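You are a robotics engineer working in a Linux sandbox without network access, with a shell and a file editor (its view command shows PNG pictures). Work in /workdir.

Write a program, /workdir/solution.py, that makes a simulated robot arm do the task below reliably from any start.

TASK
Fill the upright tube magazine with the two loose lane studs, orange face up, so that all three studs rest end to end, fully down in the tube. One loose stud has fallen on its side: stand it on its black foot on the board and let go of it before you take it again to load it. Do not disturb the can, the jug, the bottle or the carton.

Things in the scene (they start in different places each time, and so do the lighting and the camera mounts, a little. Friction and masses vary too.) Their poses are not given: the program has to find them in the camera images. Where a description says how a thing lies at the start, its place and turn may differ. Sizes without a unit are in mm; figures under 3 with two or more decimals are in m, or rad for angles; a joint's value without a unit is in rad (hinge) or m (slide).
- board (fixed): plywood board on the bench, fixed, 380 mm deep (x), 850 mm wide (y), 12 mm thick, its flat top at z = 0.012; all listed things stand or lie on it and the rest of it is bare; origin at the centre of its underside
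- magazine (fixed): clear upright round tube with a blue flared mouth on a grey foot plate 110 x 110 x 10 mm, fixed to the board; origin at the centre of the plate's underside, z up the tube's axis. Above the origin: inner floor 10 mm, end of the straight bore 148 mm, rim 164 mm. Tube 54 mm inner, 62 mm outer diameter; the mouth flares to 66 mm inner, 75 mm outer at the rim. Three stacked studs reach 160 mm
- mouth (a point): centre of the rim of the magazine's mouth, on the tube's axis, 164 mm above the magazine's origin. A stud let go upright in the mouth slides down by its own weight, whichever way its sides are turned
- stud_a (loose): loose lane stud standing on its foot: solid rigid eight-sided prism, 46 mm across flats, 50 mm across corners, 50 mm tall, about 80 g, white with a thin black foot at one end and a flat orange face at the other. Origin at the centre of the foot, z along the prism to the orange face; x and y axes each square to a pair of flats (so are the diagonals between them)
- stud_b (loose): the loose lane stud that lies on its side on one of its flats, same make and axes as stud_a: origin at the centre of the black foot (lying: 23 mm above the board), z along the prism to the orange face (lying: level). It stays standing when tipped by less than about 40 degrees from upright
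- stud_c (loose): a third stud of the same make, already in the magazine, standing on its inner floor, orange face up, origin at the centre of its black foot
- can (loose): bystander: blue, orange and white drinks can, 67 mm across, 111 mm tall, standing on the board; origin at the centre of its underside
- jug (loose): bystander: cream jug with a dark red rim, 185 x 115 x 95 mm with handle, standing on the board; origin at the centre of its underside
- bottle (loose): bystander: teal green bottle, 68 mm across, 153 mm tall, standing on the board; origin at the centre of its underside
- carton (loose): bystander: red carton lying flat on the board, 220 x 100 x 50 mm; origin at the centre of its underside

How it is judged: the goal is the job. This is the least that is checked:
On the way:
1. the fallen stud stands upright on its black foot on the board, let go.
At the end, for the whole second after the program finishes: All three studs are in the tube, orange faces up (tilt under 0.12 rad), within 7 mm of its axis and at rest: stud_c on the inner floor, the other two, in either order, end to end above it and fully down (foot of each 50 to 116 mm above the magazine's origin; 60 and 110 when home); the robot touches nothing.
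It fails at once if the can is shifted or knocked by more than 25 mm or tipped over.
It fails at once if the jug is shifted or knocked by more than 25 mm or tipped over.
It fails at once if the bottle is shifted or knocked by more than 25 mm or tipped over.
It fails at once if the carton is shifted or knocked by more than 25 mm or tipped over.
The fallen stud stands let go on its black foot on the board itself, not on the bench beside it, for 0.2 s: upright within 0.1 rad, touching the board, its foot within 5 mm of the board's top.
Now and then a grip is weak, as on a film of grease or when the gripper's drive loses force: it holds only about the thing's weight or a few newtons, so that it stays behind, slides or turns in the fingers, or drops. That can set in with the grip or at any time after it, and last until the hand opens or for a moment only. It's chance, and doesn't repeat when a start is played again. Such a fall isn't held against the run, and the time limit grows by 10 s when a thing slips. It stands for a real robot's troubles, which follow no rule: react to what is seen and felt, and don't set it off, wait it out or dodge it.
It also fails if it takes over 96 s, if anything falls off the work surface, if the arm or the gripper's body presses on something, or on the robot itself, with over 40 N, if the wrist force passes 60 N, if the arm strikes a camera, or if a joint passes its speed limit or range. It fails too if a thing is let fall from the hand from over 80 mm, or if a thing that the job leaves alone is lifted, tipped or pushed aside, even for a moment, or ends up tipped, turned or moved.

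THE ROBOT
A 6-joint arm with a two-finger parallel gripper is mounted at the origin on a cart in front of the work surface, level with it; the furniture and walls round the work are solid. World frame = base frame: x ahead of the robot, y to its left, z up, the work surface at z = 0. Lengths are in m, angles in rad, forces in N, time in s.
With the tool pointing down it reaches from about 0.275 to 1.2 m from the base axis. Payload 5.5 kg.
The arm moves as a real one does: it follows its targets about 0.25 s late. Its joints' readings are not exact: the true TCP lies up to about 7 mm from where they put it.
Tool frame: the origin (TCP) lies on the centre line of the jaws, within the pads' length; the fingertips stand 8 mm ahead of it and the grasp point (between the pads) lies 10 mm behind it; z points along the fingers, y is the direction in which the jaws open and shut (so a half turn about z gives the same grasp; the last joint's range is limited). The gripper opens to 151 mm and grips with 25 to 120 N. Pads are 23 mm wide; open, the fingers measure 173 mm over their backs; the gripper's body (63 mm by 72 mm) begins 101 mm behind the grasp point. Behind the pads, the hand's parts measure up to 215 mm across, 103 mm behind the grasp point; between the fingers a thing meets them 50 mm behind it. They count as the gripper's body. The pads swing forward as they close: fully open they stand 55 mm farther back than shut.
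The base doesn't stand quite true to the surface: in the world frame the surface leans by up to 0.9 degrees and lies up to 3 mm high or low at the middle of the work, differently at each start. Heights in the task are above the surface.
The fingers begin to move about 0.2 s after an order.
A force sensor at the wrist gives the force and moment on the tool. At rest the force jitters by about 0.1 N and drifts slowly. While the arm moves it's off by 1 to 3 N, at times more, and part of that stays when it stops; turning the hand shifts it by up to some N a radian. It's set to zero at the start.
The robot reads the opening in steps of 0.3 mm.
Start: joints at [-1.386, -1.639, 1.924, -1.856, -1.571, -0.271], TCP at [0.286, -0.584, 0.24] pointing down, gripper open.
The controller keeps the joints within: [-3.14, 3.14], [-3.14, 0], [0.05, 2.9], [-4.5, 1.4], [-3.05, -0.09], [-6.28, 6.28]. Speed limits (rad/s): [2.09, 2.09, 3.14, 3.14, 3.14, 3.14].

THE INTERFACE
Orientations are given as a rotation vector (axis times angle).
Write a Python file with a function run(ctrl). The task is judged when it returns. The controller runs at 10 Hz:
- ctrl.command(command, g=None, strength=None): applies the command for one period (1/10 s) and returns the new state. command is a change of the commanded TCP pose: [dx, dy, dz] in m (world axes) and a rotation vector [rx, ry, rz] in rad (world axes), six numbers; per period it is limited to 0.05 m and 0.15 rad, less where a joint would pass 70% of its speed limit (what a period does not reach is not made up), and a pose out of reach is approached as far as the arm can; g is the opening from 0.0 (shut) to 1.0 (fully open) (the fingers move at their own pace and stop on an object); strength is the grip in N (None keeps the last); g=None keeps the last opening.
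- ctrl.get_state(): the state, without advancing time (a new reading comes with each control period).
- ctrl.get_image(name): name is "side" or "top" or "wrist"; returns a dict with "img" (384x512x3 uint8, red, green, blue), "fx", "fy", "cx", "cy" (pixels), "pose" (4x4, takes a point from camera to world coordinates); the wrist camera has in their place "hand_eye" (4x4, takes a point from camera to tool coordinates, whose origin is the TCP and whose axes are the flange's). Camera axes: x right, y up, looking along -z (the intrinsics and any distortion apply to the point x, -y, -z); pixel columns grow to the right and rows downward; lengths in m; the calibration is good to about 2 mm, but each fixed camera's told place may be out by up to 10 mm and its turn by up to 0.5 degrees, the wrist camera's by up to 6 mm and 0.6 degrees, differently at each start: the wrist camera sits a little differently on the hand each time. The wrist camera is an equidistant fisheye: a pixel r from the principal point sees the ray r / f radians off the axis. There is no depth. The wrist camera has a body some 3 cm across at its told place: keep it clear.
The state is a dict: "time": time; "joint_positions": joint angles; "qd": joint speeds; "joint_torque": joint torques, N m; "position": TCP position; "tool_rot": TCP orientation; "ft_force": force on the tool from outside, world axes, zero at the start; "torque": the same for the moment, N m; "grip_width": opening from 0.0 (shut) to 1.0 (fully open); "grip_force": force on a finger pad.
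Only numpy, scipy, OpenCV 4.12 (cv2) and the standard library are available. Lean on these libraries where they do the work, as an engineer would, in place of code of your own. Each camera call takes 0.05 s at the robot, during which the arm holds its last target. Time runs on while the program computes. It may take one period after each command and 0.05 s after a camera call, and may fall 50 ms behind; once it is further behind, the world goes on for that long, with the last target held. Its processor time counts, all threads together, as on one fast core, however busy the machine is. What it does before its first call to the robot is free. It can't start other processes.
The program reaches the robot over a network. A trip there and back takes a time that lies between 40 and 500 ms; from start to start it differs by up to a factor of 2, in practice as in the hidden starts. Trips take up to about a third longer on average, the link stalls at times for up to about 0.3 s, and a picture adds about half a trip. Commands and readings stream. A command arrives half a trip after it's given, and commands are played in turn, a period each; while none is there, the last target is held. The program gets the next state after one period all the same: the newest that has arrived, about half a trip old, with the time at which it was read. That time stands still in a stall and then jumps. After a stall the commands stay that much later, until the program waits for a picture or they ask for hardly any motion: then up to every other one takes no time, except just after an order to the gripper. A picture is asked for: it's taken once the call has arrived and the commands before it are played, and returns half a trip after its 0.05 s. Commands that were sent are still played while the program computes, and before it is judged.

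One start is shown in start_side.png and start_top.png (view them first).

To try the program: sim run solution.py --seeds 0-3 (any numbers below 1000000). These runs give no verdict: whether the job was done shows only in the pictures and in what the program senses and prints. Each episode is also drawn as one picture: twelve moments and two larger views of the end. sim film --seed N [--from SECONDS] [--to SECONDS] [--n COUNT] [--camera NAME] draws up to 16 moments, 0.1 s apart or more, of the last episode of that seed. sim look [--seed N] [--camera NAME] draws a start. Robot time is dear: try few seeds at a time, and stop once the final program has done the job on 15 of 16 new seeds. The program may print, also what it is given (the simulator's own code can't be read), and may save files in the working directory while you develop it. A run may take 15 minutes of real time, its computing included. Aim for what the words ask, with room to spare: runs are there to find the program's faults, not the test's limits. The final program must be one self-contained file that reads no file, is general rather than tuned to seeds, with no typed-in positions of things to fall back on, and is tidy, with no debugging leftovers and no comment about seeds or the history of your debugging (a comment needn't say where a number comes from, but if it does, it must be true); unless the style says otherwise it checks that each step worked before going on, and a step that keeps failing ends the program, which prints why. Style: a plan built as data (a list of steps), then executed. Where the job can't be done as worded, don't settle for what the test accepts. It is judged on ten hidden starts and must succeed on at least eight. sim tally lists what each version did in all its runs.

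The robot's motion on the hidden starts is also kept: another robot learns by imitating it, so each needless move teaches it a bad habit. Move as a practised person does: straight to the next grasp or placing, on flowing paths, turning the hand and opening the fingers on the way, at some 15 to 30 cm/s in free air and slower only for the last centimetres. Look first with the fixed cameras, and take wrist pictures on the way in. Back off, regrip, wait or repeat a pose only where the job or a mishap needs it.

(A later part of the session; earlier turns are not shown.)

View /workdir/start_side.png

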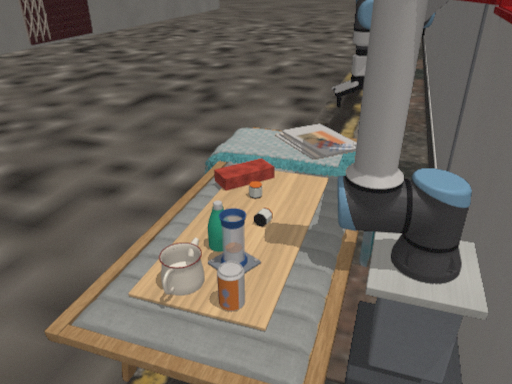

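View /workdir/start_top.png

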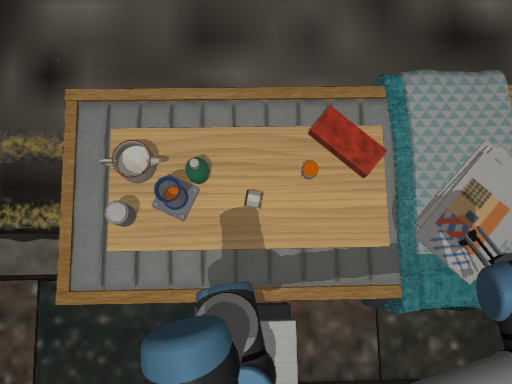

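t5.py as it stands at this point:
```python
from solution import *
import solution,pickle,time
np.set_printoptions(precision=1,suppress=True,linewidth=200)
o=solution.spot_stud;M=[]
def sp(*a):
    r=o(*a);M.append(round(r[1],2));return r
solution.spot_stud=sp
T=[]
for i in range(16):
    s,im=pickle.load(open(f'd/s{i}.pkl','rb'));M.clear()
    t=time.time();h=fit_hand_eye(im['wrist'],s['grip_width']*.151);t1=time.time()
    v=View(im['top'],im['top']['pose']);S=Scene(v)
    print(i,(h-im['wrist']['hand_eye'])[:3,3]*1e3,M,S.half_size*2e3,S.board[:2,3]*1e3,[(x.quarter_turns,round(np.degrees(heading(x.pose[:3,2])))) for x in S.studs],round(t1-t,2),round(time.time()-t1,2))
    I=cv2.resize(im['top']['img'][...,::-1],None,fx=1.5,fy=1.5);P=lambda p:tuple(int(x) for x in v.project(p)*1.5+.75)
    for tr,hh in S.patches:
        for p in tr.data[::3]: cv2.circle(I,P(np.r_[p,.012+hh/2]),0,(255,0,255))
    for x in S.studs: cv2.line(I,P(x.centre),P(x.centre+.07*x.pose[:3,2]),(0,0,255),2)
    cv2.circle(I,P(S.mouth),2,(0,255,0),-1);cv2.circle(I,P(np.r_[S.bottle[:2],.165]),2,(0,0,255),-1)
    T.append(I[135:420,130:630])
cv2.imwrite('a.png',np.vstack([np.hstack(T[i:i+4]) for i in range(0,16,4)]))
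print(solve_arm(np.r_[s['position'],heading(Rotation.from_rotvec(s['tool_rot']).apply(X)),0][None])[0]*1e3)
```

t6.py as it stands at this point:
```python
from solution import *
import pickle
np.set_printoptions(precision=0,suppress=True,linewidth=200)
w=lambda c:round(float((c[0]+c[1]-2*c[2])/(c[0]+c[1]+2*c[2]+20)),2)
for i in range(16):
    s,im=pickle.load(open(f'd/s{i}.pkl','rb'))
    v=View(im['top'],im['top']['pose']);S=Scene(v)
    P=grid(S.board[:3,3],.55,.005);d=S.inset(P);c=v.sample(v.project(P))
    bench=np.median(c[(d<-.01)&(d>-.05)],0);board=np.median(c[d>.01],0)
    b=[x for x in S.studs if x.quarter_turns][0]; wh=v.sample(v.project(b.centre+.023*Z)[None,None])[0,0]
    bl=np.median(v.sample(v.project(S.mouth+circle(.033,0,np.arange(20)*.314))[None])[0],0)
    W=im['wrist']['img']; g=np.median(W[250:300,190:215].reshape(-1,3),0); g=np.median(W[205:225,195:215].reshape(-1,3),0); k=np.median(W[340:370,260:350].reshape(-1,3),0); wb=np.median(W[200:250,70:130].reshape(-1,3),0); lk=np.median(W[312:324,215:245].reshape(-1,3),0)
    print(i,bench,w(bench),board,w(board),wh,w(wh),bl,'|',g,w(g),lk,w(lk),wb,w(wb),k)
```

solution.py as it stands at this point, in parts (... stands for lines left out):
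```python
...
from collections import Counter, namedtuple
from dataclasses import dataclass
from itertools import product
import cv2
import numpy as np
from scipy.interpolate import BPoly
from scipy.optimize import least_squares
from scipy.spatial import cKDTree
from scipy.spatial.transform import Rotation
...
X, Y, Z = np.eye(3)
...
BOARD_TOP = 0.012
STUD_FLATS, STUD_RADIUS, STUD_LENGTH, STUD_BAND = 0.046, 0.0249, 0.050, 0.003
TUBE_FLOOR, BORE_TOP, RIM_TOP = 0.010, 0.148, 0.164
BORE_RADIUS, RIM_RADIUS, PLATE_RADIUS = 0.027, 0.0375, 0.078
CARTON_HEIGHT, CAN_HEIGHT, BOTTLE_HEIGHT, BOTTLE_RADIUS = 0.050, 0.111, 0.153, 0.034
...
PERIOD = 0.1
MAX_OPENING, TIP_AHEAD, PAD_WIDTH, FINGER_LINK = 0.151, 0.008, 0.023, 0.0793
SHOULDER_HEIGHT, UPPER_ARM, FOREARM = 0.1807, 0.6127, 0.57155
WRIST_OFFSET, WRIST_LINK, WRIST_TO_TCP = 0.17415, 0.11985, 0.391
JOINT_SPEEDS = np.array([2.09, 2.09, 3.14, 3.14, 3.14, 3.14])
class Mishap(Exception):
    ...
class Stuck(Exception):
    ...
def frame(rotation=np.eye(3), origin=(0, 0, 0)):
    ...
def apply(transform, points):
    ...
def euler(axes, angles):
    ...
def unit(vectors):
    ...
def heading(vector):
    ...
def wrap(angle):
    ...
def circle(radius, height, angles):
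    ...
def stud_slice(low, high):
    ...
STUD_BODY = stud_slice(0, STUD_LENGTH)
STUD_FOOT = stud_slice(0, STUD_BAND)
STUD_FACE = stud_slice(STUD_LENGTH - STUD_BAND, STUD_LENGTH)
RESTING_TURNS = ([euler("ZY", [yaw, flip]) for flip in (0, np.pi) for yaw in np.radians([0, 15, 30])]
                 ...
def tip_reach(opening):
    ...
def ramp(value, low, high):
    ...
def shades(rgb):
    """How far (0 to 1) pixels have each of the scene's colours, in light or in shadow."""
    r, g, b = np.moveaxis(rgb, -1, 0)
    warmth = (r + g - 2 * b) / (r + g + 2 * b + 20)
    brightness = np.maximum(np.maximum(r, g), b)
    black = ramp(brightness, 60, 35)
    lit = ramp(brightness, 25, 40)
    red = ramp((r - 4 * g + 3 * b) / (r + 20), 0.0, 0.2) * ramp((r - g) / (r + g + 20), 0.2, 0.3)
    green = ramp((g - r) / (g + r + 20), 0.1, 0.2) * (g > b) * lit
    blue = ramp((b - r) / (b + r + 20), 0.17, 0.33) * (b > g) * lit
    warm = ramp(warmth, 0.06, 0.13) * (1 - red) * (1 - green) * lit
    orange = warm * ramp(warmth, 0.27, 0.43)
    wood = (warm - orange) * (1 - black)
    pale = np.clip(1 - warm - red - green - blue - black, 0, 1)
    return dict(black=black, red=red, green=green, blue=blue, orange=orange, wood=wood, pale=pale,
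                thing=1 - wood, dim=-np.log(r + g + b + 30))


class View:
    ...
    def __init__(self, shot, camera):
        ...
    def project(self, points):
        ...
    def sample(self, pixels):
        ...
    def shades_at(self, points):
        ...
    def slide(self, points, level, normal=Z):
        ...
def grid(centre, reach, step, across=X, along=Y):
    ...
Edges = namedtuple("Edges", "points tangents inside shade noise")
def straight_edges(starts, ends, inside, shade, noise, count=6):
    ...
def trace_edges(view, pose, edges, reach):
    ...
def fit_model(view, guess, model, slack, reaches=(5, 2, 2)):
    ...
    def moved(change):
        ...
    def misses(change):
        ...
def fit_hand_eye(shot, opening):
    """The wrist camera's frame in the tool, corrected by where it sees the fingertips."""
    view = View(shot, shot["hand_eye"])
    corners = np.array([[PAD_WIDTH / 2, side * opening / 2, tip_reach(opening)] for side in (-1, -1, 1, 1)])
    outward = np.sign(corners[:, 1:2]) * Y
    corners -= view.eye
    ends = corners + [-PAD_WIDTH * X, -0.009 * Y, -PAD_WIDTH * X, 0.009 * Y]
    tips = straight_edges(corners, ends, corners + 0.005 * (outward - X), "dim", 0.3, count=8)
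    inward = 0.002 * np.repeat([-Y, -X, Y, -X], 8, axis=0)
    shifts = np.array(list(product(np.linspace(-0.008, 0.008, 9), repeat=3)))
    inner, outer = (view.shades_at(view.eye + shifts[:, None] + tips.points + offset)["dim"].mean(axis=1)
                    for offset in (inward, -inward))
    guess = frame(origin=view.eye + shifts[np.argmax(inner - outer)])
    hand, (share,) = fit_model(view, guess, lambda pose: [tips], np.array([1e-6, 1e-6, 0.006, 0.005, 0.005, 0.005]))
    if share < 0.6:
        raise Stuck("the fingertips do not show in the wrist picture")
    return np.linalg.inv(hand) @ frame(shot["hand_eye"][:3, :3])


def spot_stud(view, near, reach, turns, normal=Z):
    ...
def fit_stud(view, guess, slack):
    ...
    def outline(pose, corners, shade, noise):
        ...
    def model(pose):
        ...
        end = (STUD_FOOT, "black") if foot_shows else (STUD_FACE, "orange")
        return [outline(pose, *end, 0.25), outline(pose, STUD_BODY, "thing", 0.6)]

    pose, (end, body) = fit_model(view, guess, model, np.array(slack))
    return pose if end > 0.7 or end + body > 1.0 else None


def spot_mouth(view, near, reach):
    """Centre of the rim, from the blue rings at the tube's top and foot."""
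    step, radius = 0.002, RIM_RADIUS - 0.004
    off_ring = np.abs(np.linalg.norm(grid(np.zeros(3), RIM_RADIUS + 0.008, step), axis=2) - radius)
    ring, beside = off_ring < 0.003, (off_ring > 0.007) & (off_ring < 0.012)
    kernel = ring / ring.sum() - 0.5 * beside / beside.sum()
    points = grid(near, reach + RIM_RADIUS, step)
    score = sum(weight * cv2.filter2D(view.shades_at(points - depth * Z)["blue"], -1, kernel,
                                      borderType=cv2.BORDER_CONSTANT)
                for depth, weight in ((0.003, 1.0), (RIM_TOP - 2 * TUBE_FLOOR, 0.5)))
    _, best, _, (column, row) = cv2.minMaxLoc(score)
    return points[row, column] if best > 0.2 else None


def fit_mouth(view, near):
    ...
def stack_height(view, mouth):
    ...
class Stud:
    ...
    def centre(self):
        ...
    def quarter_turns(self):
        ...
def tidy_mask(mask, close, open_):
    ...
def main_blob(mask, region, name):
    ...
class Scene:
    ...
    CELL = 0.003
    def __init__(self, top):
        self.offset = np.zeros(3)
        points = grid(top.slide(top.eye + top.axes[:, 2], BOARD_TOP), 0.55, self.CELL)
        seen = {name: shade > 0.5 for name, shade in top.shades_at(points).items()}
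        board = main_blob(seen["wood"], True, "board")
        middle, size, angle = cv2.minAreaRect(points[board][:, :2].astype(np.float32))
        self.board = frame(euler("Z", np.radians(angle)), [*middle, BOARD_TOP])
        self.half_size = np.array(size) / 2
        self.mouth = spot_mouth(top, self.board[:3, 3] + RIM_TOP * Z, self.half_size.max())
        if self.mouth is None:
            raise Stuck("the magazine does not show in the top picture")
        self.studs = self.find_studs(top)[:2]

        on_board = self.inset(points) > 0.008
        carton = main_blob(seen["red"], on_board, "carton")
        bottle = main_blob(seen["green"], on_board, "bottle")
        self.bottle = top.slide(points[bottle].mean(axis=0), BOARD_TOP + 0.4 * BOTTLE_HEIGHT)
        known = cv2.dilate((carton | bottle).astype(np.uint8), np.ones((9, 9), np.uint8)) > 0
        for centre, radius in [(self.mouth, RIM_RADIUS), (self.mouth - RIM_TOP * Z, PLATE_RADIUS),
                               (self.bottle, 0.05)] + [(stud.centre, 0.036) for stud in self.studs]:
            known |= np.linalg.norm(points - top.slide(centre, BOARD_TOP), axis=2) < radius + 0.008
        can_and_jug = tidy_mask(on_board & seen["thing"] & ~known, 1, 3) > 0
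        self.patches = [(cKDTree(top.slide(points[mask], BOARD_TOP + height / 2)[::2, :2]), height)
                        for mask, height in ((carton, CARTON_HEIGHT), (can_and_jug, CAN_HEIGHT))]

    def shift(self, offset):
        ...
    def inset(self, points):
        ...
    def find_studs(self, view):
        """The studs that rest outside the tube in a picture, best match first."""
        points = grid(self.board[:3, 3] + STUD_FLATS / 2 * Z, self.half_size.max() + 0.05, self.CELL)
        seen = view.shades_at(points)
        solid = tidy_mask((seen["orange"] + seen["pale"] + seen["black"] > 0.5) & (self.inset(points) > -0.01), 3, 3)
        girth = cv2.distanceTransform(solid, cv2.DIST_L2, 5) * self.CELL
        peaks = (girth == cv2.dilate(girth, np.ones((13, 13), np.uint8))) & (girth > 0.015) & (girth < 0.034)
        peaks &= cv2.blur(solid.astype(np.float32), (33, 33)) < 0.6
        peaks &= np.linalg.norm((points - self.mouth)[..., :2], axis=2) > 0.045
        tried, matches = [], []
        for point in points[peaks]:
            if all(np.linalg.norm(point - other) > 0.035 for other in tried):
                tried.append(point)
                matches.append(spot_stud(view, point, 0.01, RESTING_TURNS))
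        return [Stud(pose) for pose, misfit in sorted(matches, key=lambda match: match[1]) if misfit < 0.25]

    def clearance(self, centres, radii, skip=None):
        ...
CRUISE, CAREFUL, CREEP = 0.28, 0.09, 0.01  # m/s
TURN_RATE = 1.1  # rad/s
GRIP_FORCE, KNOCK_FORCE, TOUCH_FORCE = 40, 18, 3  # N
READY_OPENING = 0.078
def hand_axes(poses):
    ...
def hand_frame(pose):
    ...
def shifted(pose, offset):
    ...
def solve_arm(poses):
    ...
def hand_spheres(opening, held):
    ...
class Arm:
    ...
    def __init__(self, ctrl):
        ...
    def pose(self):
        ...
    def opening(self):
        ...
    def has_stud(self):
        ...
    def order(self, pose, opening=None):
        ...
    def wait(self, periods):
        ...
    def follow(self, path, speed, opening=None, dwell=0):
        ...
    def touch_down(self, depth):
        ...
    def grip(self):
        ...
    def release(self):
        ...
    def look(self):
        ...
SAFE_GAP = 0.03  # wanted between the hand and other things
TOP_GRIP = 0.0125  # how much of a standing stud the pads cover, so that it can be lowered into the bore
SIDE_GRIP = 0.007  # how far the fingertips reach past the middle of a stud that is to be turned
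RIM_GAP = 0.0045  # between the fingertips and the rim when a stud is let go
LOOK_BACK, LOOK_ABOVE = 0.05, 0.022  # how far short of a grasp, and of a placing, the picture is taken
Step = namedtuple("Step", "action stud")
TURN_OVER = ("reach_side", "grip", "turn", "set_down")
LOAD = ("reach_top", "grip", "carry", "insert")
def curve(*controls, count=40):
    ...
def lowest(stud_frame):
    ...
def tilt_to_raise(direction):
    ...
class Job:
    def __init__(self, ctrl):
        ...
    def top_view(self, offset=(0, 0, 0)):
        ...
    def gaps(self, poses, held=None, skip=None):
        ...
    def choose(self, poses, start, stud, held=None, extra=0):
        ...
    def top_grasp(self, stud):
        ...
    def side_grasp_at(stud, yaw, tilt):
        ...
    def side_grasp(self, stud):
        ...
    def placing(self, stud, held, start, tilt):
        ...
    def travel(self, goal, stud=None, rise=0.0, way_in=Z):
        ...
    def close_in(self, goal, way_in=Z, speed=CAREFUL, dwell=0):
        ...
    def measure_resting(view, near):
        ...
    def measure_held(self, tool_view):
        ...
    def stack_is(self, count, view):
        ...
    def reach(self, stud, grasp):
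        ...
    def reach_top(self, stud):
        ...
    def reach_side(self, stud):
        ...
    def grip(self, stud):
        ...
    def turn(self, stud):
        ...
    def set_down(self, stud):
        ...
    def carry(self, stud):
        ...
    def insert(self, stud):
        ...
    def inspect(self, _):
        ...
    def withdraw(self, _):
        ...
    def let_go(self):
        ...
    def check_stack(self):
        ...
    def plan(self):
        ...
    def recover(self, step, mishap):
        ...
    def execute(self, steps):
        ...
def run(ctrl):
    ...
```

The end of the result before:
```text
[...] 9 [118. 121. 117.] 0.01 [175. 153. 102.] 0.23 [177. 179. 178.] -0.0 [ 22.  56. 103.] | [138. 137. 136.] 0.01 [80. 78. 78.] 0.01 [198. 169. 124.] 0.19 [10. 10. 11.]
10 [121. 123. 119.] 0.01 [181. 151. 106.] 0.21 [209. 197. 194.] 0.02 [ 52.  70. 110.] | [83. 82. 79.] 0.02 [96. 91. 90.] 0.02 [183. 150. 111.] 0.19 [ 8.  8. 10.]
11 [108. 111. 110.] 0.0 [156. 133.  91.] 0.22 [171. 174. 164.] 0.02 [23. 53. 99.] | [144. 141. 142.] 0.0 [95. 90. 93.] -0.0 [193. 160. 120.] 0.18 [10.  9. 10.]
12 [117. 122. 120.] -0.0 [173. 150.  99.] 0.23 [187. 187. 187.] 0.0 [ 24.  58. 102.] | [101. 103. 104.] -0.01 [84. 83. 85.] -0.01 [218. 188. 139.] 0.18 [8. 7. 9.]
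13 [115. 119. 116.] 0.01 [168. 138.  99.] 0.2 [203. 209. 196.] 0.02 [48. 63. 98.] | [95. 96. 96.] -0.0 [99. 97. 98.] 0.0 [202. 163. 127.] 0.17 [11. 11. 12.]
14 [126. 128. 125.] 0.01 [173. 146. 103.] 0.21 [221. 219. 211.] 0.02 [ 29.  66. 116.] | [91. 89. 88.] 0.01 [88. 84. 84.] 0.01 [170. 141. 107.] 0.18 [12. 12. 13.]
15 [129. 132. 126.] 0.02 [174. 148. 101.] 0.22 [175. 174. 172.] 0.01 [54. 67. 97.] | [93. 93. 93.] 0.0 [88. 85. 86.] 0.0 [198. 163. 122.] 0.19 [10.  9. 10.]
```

```bash
cd /workdir; python3 - <<'E'
s=open('solution.py').read()
def rep(a,b):
    global s
    assert a in s,a
    s=s.replace(a,b)
rep('0.17, 0.33) * (b > g) * lit','0.15, 0.26) * ramp((b - g) / (b + g + 20), 0.05, 0.1) * lit')
rep('return np.linalg.inv(hand) @ frame(shot["hand_eye"][:3, :3])','return frame(origin=view.eye) @ np.linalg.inv(hand) @ shot["hand_eye"]')
rep('misfit < 0.25]','misfit < 0.35]')
rep('def spot_mouth(view, near, reach):','def spot_mouth(view, near, reach, allowed=lambda points: True):')
rep('cv2.minMaxLoc(score)','cv2.minMaxLoc(score * allowed(points))')
rep('RIM_TOP * Z, self.half_size.max())','RIM_TOP * Z, self.half_size.max(),\n                                lambda points: self.inset(points) > 0)')
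open('solution.py','w').write(s)
E
python3 t5.py | cut -c1-60; python3 t6.py | sed -n 7p
cat > tail.py <<'E'

import pickle, time as _t
np.set_printoptions(precision=1,suppress=True,linewidth=200)
class Tap:
    def __init__(s,c): s.c=c; s.log=[]; s.pics=[]; s.tag=''
    def command(s,*a):
        st=s.c.command(*a); s.log.append((s.tag,a,st)); return st
    def get_state(s): return s.c.get_state()
    def get_image(s,n):
        a=s.c.get_state(); im=s.c.get_image(n); s.pics.append((s.tag,n,im,a,s.c.get_state())); return im
FITS=[]
_fm=fit_model
def fit_model(view,guess,model,slack,*a):
    r=_fm(view,guess,model,slack,*a)
    FITS.append((len(TAP.pics)-1,view.project(apply(r[0],np.vstack([p.points for p in model(r[0])]))),[round(float(x),2) for x in r[1]],r[0])); return r
_sh=stack_height
def stack_height(v,m):
    h=_sh(v,m); print('   stack',h and round(h*1e3)); return h
def _wrap(n):
    f=getattr(Job,n)
    def g(self,stud):
        TAP.tag=n; i=len(TAP.log); k=len(FITS)
        try: f(self,stud)
        finally:
            L=TAP.log[i:] or TAP.log[-1:]; F=np.array([l[2]['ft_force'] for l in L]); a=self.arm
            x=''
            if n.startswith('reach'): x=f'stud {stud.centre*1e3} ground {self.ground*1e3:.1f}'
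            if n in('insert','set_down') and FITS[k:]: x=f'held {FITS[k][3][:3,3]*1e3} tilt {np.degrees(tilt_to_raise(FITS[k][3][:3,2])):.1f}'
            if n=='insert': x+=f' mouth {self.scene.mouth*1e3}'
            if n=='set_down': x+=' creep %d'%sum(abs(l[1][0][2]+.001)<1e-9 for l in L)
            if n=='grip': x=f"w {a.opening*1e3:.1f} f {a.state['grip_force']:.0f}"
            print(f"{a.state['time']:5.1f} {n:10s}{a.pose*[1e3,1e3,1e3,57.3,57.3]} F{F[np.argmax(np.linalg.norm(F,axis=1))]} {x} {[q[2] for q in FITS[k:]]}")
    setattr(Job,n,g)
for _n in set(TURN_OVER+LOAD): _wrap(_n)
_run=run
def run(ctrl):
    global TAP
    TAP=Tap(ctrl); FITS.clear()
    try: _run(TAP)
    finally:
        n='d/r%d.pkl'%(int(TAP.pics[0][2]['pose'][0,3]*1e7)%100000); print(n)
        pickle.dump((TAP.log,TAP.pics,FITS),open(n,'wb'))
E
cat > dev.sh <<'E'
cat solution.py tail.py $2 > dev.py; sim run dev.py --seeds $1
E
cat > show.py <<'E'
import pickle,cv2,numpy as np,sys
T=[]
for f in sys.argv[1:]:
  log,pics,F=pickle.load(open(f'd/r{f}.pkl','rb'))
  for i,p in enumerate(pics):
    if i<2: continue
    I=cv2.resize(p[2]['img'][...,::-1],None,fx=2,fy=2)
    for k,px,sh,_ in F:
        if k==i:
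            for q in px: cv2.circle(I,tuple(int(round(x)) for x in q*2+.5),0,(0,255,0))
    I=I[190:550,400:760].copy() if p[1]=='wrist' else cv2.resize(I[:,128:896],(360,360))
    cv2.putText(I,f"{p[0]} {p[4]['time']:.1f}",(3,14),0,.5,(255,255,255));T.append(I)
T+=[T[0]*0]*(-len(T)%4)
cv2.imwrite('a.png',np.vstack([np.hstack(T[i:i+4]) for i in range(0,len(T),4)]))
E
bash dev.sh 0-1; sim tally | tail -3
```

```text
0 [ 4.1 -1.8  2.9] [0.02, 0.05, 0.53, 0.53] [852.3 381.8] [5
1 [3.3 3.4 2.3] [0.05, 0.02, 0.98, 0.55, 0.55] [375. 846.] [
2 [ 5.2 -2.9  0.9] [0.02, 0.06, 0.74, 0.55, 0.55, 0.7] [849.
3 [ 0.6 -0.9  3.3] [0.03, 0.04, 0.89, 0.57, 0.64, 0.58] [846
4 [ 0.2 -0.6 -3.6] [0.06, 0.02, 0.52, 0.55] [846.1 377.6] [5
5 [-3.4 -3.1 -1.6] [0.02, 0.06, 0.74, 0.67, 0.56, 0.69] [844
6 [ 1.  -2.5  5.2] [0.04, 0.06, 0.75, 0.72] [380.4 850. ] [5
7 [1.1 0.7 2.8] [0.05, 0.86, 0.02, 0.59, 0.53, 0.59] [849. 3
8 [ 2.1 -0.1  2.8] [0.04, 0.07, 0.86, 0.59, 0.57] [852. 381.
9 [ 0.4 -4.   2.5] [0.05, 0.02, 0.5, 0.51] [849.9 379.5] [56
10 [ 4.7  3.3 -1.6] [0.08, 0.01, 0.84, 0.61] [849.5 379.5] [
11 [ 5.8 -4.  -0.2] [0.05, 0.03, 0.55] [846. 378.] [537.2 -2
12 [-1.1 -0.6  4.4] [0.05, 0.75, 0.02, 0.56, 0.59] [848.7 38
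13 [ 0.3 -4.9  3.9] [0.08, 0.75, 0.02] [849. 381.] [559.3 -1
14 [ 3.3 -2.1  1.9] [0.03, 0.02, 0.94, 0.63, 0.55, 0.63] [84
15 [0.2 4.3 4.6] [0.17, 0.72, 0.03] [381. 846.] [550.1 -18.8
[[-1386.3 -1639.4  1924.9 -1856.2 -1570.8  -271.2]]
6 [109. 112. 111.] -0.0 [150. 124.  90.] 0.2 [153. 151. 151.] 0.0 [43. 54. 84.] | [127. 129. 129.] -0.0 [81. 79. 80.] 0.0 [184. 154. 118.] 0.17 [6. 5. 6.]
seed 0: ran (24.31 s, 0.23 s of it while the program computed)
  peaks (forces smoothed over 0.04 s; joint_speed as a share of its limit): {'wrist_N': 16.24, 'joint_speed': 0.51}
  printed:
      2.8 reach_top [ 462.7 -198.5  102.1  -75.     0. ] F[-0.6  1.6  2.1] stud [ 460.8 -194.7   34.9] ground 9.5 [[1.0, 0.87]]
      4.3 grip      [ 460.8 -194.7   52.   -73.7    0. ] F[-10.8   8.1  26.3] w 44.4 f 43 []
      6.6 carry     [527.8 233.7 240.3 -73.7   0. ] F[-3.7  3.6 15.4]  []
       stack 117
      8.4 insert    [523.5 234.3 199.2 -73.7   0. ] F[ 0.3  0.7 -1.5] held [ 4.1  0.1 16.7] tilt -0.0 mouth [524.5 230.4 190.1] [[0.9, 0.22], [0.35]]
     10.4 reach_side[ 409.5  -23.    73.9 -132.    35. ] F[ 2.7 -1.3  2.8] stud [429.1  -9.5  35.2] ground 12.0 [[1.0, 0.95]]
     11.8 grip      [ 429.9   -8.4   33.2 -129.4   35. ] F[-3.2  2.  16.2] w 45.0 f 41 []
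     13.9 turn      [ 429.9  -88.4   57.8 -169.4  -55. ] F[-4.4 -0.1 14.1]  []
     15.6 set_down  [ 429.9  -88.4   37.6 -169.4  -54.9] F[ 0.7 -0.3  2.6] held [-3.  -0.  -4.4] tilt -54.9 creep 6 [[1.0, 0.5]]
     17.2 reach_top [ 435.2  -87.4   59.4 -169.6    0. ] F[ 1.1 -0.8 -1.2] stud [438.7 -87.6  40. ] ground 14.5 [[1.0, 0.8]]
     18.1 grip      [ 438.7  -87.6   57.1 -169.6    0. ] F[-1.6  0.2  8.3] w 44.4 f 42 []
     20.1 carry     [ 524.5  230.4  254.7 -169.6    0. ] F[-2.3  0.3  9.4]  []
       stack 149
     22.3 insert    [ 525.2  231.8  190.5 -169.6   -2.3] F[ 1.9 -3.4  2.8] held [-1.5  0.3 20.4] tilt -2.3 mouth [525.8 232.1 180.9] [[0.96, 0.3], [0.41]]
    Done: three studs are seen fully down in the magazine.
    d/r40153.pkl
seed 1: ran (25.9 s, 0.3 s of it while the program computed)
  peaks (forces smoothed over 0.04 s; joint_speed as a share of its limit): {'wrist_N': 41.63, 'joint_speed': 0.34}
  printed:
      3.5 reach_top [503.8   6.4 102.1 -60.    0. ] F[ 2.7  1.4 -0.4] stud [512.9  -1.6  33.8] ground 8.7 [[1.0, 1.0]]
      5.0 grip      [512.9  -1.6  50.9 -58.8   0. ] F[-13.1   5.4  26.3] w 44.4 f 43 []
      6.6 carry     [567.4 164.4 239.  -58.8   0. ] F[-7.3  3.2 21.2]  []
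       stack 108
      8.8 insert    [567.7 166.3 182.5 -58.8  -2.1] F[-19.3  -0.5  34.1] held [ 2.1  0.6 15.9] tilt -2.1 mouth [568.5 163.6 173. ] [[1.0, 0.25], [0.54]]
     11.4 reach_side[ 496.9 -374.5   67.4  -96.    45. ] F[2.8 0.8 1.7] stud [ 499.4 -348.6   34.4] ground 11.2 [[1.0, 0.75]]
     12.8 grip      [ 499.6 -347.    32.7  -98.7   45. ] F[-3.1 -0.  14.6] w 45.0 f 41 []
     14.7 turn      [ 459.6 -347.    56.6  -98.7  -45. ] F[-3.5 -1.8 11.2]  []
     16.4 set_down  [ 459.6 -347.    39.9  -98.7  -44.1] F[-4.4  6.1 30.1] held [-4.7  0.2 -2.5] tilt -44.1 creep 5 [[1.0, 0.73]]
     17.7 reach_top [ 460.2 -341.9   58.3  -98.6    0. ] F[0.6 1.7 0.3] stud [ 460.7 -340.1   40.5] ground 15.1 [[0.98, 0.93]]
     18.6 grip      [ 460.7 -340.1   57.6  -98.8    0. ] F[-9.1 10.6 28.1] w 44.1 f 42 []
     21.1 carry     [568.5 163.6 237.5 -98.8   0. ] F[ 0.  -0.   5.5]  []
     21.3 insert    [568.5 163.6 237.5 -98.8   0. ] F[-0.   1.3 -1.9] held [-3.   0.6 22.9] tilt -3.6 mouth [568.5 163.6 173. ] [[1.0, 0.25], [0.17]]
    21.3 s, insert: the mouth does not show in the wrist picture
     21.8 carry     [568.5 163.6 244.4 -98.8   0. ] F[-0.4  0.5 -1.5]  []
       stack 160
     23.9 insert    [569.5 159.8 185.9 -98.8  -4.4] F[-0.2  9.7  1.7] held [-3.5  0.7 23.6] tilt -4.4 mouth [569.  161.6 175.9] [[0.96, 0.25], [0.57]]
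    Done: three studs are seen fully down in the magazine.
    d/r60727.pkl
seed 0 drawn, picture: /workdir/pics/film_21_0.png
seed 1 drawn, picture: /workdir/pics/film_21_1.png
2 run
version 3, explore.py: 1 runs, on seeds 0; peak wrist force 11 N, highest fall 1 mm, largest shift of a thing to be left alone 0 mm
version 4, dev.py: 2 runs, on seeds 0-1; peak wrist force 42 N, highest fall 51 mm, largest shift of a thing to be left alone 0 mm
The program as it stands hasn't run.
```

```bash
cd /workdir; python3 show.py 40153 60727; cat > lg.py <<'E'
import pickle,sys,numpy as np
np.set_printoptions(precision=1,suppress=True,linewidth=200)
log,pics,F=pickle.load(open(f'd/r{sys.argv[1]}.pkl','rb'))
a,b=map(float,sys.argv[2:4])
L=[(s['time'],t,c[0][:3]*1e3,c[1],s) for t,c,s in log]+[(p[4]['time'],'PIC','','',p[4]) for p in pics]
for tm,t,c,g,s in sorted(L,key=lambda x:x[0]):
    if a<=tm<=b: print(f'{tm:.3f}',t,c,g,s['position']*1e3,round(s['grip_width']*151,1),round(s['grip_force']),s['ft_force'])
E
python3 lg.py 60727 3 9; python3 lg.py 60727 14.3 19
```

View /workdir/a.png

View /workdir/pics/film_21_0.png

```text
3.025 reach_top [ 7.2 19.6 -7.5] None [470.9 -88.3 140.5] 77.9 0 [ 0.5 -0.9  0.2]
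3.125 reach_top [ 5.  13.4 -6.8] None [479.8 -64.1 133.5] 77.9 0 [ 0.5 -0.4  1. ]
3.225 reach_top [ 2.5  6.9 -5.9] None [487.8 -41.9 126.3] 77.9 0 [ 1.7  1.3 -1.2]
3.325 reach_top [ 0.4  1.1 -3. ] None [494.2 -23.5 119.2] 77.9 0 [-0.1  1.6 -0.8]
3.483 PIC   [500.2  -4.9 109.7] 77.9 0 [ 1.   1.1 -0.8]
3.633 grip [ 1.2 -1.  -0.7] None [502.5   2.5 104.8] 77.9 0 [ 0.7  0.5 -1.2]
3.733 grip [ 3.2 -2.8 -3. ] None [503.3   4.5 103.4] 77.9 0 [ 0.3  0.7 -0.6]
3.833 grip [ 3.1 -2.7 -7.2] None [504.2   4.9 102.2] 77.9 0 [-0.2  0.9 -0.6]
3.933 grip [ 1.2 -1.  -8.2] None [506.1   3.9 100.1] 77.9 0 [-0.7  0.6 -0.6]
4.033 grip [ 0.4 -0.3 -8.3] None [508.4   2.1  96.1] 77.9 0 [-0.2  1.2 -0.1]
4.133 grip [ 0.1 -0.1 -8.4] None [510.3   0.6  90.1] 77.9 0 [0.5 0.4 0.3]
4.233 grip [ 0.  -0.  -8.4] None [511.6  -0.4  83. ] 77.9 0 [ 0.6 -0.3 -0.5]
4.333 grip [ 0.  -0.  -5.2] None [512.3  -1.   75.2] 77.9 0 [-0.2 -0.1  0.8]
4.433 grip [ 0.  -0.  -1.7] None [512.6  -1.3  67.3] 77.9 0 [ 0.1 -0.3  0.1]
4.533 grip [0. 0. 0.] 0.0 [512.7  -1.4  60.6] 77.9 0 [ 0.6  0.3 -0.3]
4.633 grip [0. 0. 0.] None [512.7  -1.5  56. ] 77.9 0 [ 1.   0.2 -0.2]
4.733 grip [0. 0. 0.] None [512.8  -1.5  53.4] 75.4 0 [ 0.3  0.3 -0. ]
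4.833 grip [0. 0. 0.] None [512.8  -1.6  52.1] 59.8 0 [0.3 0.4 0.2]
4.933 grip [0. 0. 0.] None [512.9  -1.6  51.6] 44.7 37 [-13.1   5.4  26.3]
5.033 grip [0. 0. 0.] None [513.4  -1.8  51.8] 44.4 43 [-5.6  2.5 18. ]
5.133 carry [0.  0.1 3.1] None [513.4  -1.8  51.8] 44.4 43 [-7.3  3.2 21.2]
5.225 carry [0.1 0.3 9.4] None [513.4  -1.7  51.9] 44.4 42 [-1.9  1.3  9.1]
5.333 carry [ 0.5  1.6 15.6] None [512.8  -1.4  52.9] 44.4 41 [-0.3  0.2 -1.6]
5.433 carry [ 1.3  4.  21.6] None [512.7  -1.2  57.9] 44.4 41 [ 0.2 -0.3 -2.7]
5.533 carry [ 2.5  7.6 25.8] None [513.1  -0.3  67.7] 44.4 41 [ 0.6  0.1 -1.7]
5.633 carry [ 3.4 10.4 24.7] None [514.2   2.   82.7] 44.4 41 [ 0.5  0.8 -1.9]
5.733 carry [ 4.2 12.9 23.4] None [516.2   6.5 102.4] 44.4 41 [-0.7  1.2 -1.7]
5.833 carry [ 5.  15.1 21.9] None [519.1  13.6 124.6] 44.4 41 [ 0.3 -0.2 -1.1]
5.933 carry [ 5.6 17.1 20.2] None [522.6  23.4 147.5] 44.4 41 [ 0.  -0.2 -1.4]
6.033 carry [ 6.3 19.1 18.1] None [526.8  35.7 170.1] 44.4 41 [ 0.1 -1.5  0.7]
6.133 carry [ 6.9 21.1 15.4] None [531.7  50.2 191.7] 44.4 41 [ 0.8  0.6 -1.2]
6.233 carry [ 7.7 23.5 10.9] None [537.1  66.9 211.7] 44.4 41 [-0.8  1.4 -0.3]
6.333 carry [ 6.8 20.6  0.6] None [543.3  85.6 229.5] 44.4 41 [-0.6 -0.5 -1.9]
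6.433 carry [  3.4  10.5 -10.4] None [550.  106.1 243.9] 44.4 41 [1.  1.1 0.6]
6.533 carry [ 0.6  1.9 -9.2] None [556.5 126.2 252.1] 44.4 41 [0.7 1.2 0.6]
6.633 carry [ 0.1  0.2 -3.1] None [561.4 142.5 252.6] 44.4 41 [0.9 0.9 0.3]
6.783 PIC   [565.1 156.3 246.4] 44.4 41 [-0.6  1.3 -1.5]
6.892 insert [ 0.1  0.4 -1.3] None [566.2 160.7 242.5] 44.4 41 [ 0.4  0.2 -1.6]
6.992 insert [ 0.1  0.7 -4. ] None [566.8 162.6 240.5] 44.4 41 [ 0.6  0.3 -0.9]
7.092 insert [ 0.1  0.5 -5.7] None [567.2 163.7 238.9] 44.4 41 [ 0.3  0.  -0.8]
7.192 insert [ 0.   0.2 -5.7] None [567.4 164.5 236.3] 44.4 41 [-0.2  0.4 -0.9]
7.292 insert [ 0.   0.1 -5.7] None [567.5 165.2 232.5] 44.4 41 [-0.  -0.7 -0.9]
7.392 insert [ 0.   0.  -5.7] None [567.6 165.6 227.7] 44.4 41 [-0.3 -0.5 -0.8]
7.492 insert [ 0.   0.  -5.7] None [567.6 165.9 222.5] 44.4 41 [ 0.   0.1 -0.2]
7.592 insert [ 0.   0.  -5.7] None [567.7 166.1 217. ] 44.4 41 [-0.2  0.2 -1.1]
7.692 insert [ 0.   0.  -5.7] None [567.7 166.2 211.4] 44.4 41 [ 0.1 -0.4 -0.7]
7.792 insert [ 0.   0.  -5.7] None [567.7 166.2 205.7] 44.4 41 [-0.4 -0.4  0.2]
7.892 insert [ 0.  0. -4.] None [567.7 166.2 200. ] 44.4 41 [ 0.2  0.3 -1.2]
7.992 insert [ 0.   0.  -1.3] None [567.7 166.3 194.4] 44.4 41 [0.1 0.3 0.2]
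8.092 insert [0. 0. 0.] None [567.6 166.3 189.6] 44.4 41 [-0.1  0.5 -0.9]
8.192 insert [0. 0. 0.] None [567.6 166.3 186.2] 44.4 41 [ 0.3  0.9 -1.3]
8.292 insert [0. 0. 0.] 0.5165562913907285 [567.9 166.3 185. ] 44.4 56 [-12.4   0.2  23.6]
8.392 insert [0. 0. 0.] None [568.  166.3 184.8] 44.4 63 [-19.3  -0.5  34.1]
8.492 insert [0. 0. 0.] None [568.  166.3 184.6] 47.2 10 [-8.7 -0.4 17.8]
8.592 insert [0. 0. 0.] None [568.  166.3 183.3] 62.9 0 [-0.3  0.5 -0.4]
8.750 PIC   [567.7 166.3 182.6] 77.9 0 [0.1 0.3 0.2]
8.850 reach_side [-0.2 -1.3  3. ] 0.5165562913907285 [567.7 166.3 182.6] 77.9 0 [0.  0.3 0.2]
8.950 reach_side [-1.1 -8.6  4.2] None [567.6 166.1 182.8] 77.9 0 [-0.2  0.5 -0.2]
14.308 turn [-2.7  0.  -1.5] None [ 472.9 -347.6   60.3] 45.0 41 [ 0.  -0.1 -0.3]
14.408 turn [-2.2  0.  -1.6] None [ 470.4 -348.3   59.2] 45.0 41 [-0.   1.1 -0. ]
14.508 turn [-1.6  0.  -1.6] None [ 468.1 -348.8   58.1] 45.0 41 [-0.2  1.6 -1.6]
14.608 turn [-1.  -0.  -1.5] None [ 465.8 -349.1   57.2] 45.0 41 [ 0.8  1.4 -0.8]
14.708 turn [-0.3  0.  -1.3] None [ 463.7 -348.8   56.7] 45.0 41 [ 0.2  1.5 -0.8]
14.867 PIC   [ 461.3 -347.9   56.3] 45.0 41 [-0.2  0.8 -0.8]
14.967 set_down [ 0.   0.  -1.2] None [ 460.5 -347.4   56.2] 45.0 41 [-0.3  0.5 -0.7]
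15.067 set_down [ 0.  -0.  -3.7] None [ 460.  -347.1   56.2] 45.0 41 [ 0.   0.5 -0.7]
15.167 set_down [-0.  0. -6.] None [ 459.8 -347.    55.5] 45.0 41 [-0.2  0.1 -0.5]
15.267 set_down [ 0.   0.  -3.7] None [ 459.7 -347.    53.6] 45.0 41 [-0.2  0.9 -0.6]
15.367 set_down [ 0.   0.  -1.2] None [ 459.7 -347.    50.2] 45.0 41 [ 0.5 -0.4 -0.4]
15.467 set_down [ 0.  0. -1.] None [ 459.6 -346.9   46.5] 45.0 41 [-0.1 -0.1 -0.8]
15.533 set_down [ 0.  0. -1.] None [ 459.6 -346.9   44.5] 45.0 41 [-0.2  0.5 -1. ]
15.667 set_down [ 0.  0. -1.] None [ 459.6 -346.9   41.7] 45.0 41 [-0.5  0.4 -1.3]
15.767 set_down [ 0.  0. -1.] None [ 459.6 -346.9   40.2] 45.0 41 [-0.2  2.4  0.5]
15.867 set_down [ 0.  0. -1.] None [ 459.9 -347.4   39.9] 45.0 43 [-2.3  4.5 16. ]
15.967 set_down [0.  0.  4.2] None [ 460.2 -348.    39.7] 45.0 44 [-3.5  6.  26.7]
16.067 set_down [0. 0. 0.] 0.5165562913907285 [ 460.5 -348.4   39.6] 45.0 44 [-4.4  6.1 30.1]
16.167 set_down [0. 0. 0.] None [ 460.4 -348.2   39.8] 45.0 42 [-0.4 -3.  12.6]
16.267 set_down [0. 0. 0.] None [ 460.2 -347.7   39.9] 46.4 0 [0.2 0.6 1. ]
16.367 set_down [0. 0. 0.] None [ 459.7 -347.    39.4] 62.0 0 [-0.4  0.5  0.3]
16.467 reach_top [0.  0.1 0.3] 0.5165562913907285 [ 459.7 -347.    39.6] 77.1 0 [-0.2  0.4  0.2]
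16.567 reach_top [0.  0.2 0.9] None [ 459.6 -346.9   39.7] 77.9 0 [-0.5  0.4 -0. ]
16.667 reach_top [0.  0.4 1.5] None [ 459.6 -346.9   39.8] 77.9 0 [-0.3  0.5  0. ]
16.767 reach_top [0.1 0.5 2. ] None [ 459.5 -346.8   40. ] 77.9 0 [-0.1  0.8 -0.2]
16.867 reach_top [0.1 0.7 2.5] None [ 459.6 -346.8   40.5] 77.9 0 [ 0.2  1.3 -1. ]
16.967 reach_top [0.1 0.7 2.5] None [ 459.8 -346.9   41.1] 77.9 0 [-0.4  0.3  1.1]
17.067 reach_top [0.1 0.7 2.4] None [ 460.  -347.    41.9] 77.9 0 [-0.7  1.  -0.4]
17.167 reach_top [0.1 0.7 2.4] None [ 460.  -346.9   43.2] 77.9 0 [0.6 1.7 0.3]
17.267 reach_top [0.1 0.5 1.9] None [ 460.  -346.4   44.9] 77.9 0 [-0.2 -0.7 -0.5]
17.358 reach_top [0.  0.4 1.3] None [ 459.9 -345.7   46.7] 77.9 0 [ 0.3 -1.  -1.3]
17.467 reach_top [0.  0.2 0.7] None [ 459.8 -344.7   49.4] 77.9 0 [ 0.8 -0.2  0.4]
17.567 reach_top [0.  0.1 0.1] None [ 459.8 -343.9   52.1] 77.9 0 [-0.5 -0.1 -0. ]
17.742 PIC   [ 459.9 -342.8   55.8] 77.9 0 [-0.4  0.8  0.1]
17.842 grip [ 0.1  0.4 -0. ] None [ 460.  -342.5   57. ] 77.9 0 [0.1 0.3 0.4]
17.942 grip [ 0.4  1.2 -0.3] None [ 460.1 -342.2   57.7] 77.9 0 [0.2 0.2 0.1]
18.042 grip [ 0.   0.1 -0.4] None [ 460.2 -341.8   58. ] 77.9 0 [-0.3  0.3 -0.1]
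18.142 grip [0. 0. 0.] 0.0 [ 460.4 -341.2   58. ] 77.9 0 [ 0.  -0.1 -0. ]
18.242 grip [0. 0. 0.] None [ 460.5 -340.7   57.9] 77.9 0 [ 0.  -0.   0.4]
18.333 grip [0. 0. 0.] None [ 460.6 -340.4   57.8] 76.5 0 [ 0.2 -0.3 -0.1]
18.442 grip [0. 0. 0.] None [ 460.6 -340.3   57.7] 59.8 0 [-0.2 -0.1  0.2]
18.542 grip [0. 0. 0.] None [ 460.7 -340.3   57.8] 44.4 38 [-9.1 10.6 28.1]
18.642 grip [0. 0. 0.] None [ 460.9 -340.6   58.1] 44.1 42 [ 0.2 -0.1  5.6]
18.742 carry [0.1 0.4 3.2] None [ 460.9 -340.6   58.1] 44.1 42 [ 0.  -0.   5.5]
18.842 carry [0.4 2.1 9.3] None [ 460.9 -340.4   58.2] 44.1 42 [-0.1 -0.2 -0.7]
18.942 carry [ 1.6  7.4 14.1] None [ 460.6 -339.7   59.5] 44.1 42 [-0.1 -0.8 -1.5]
```

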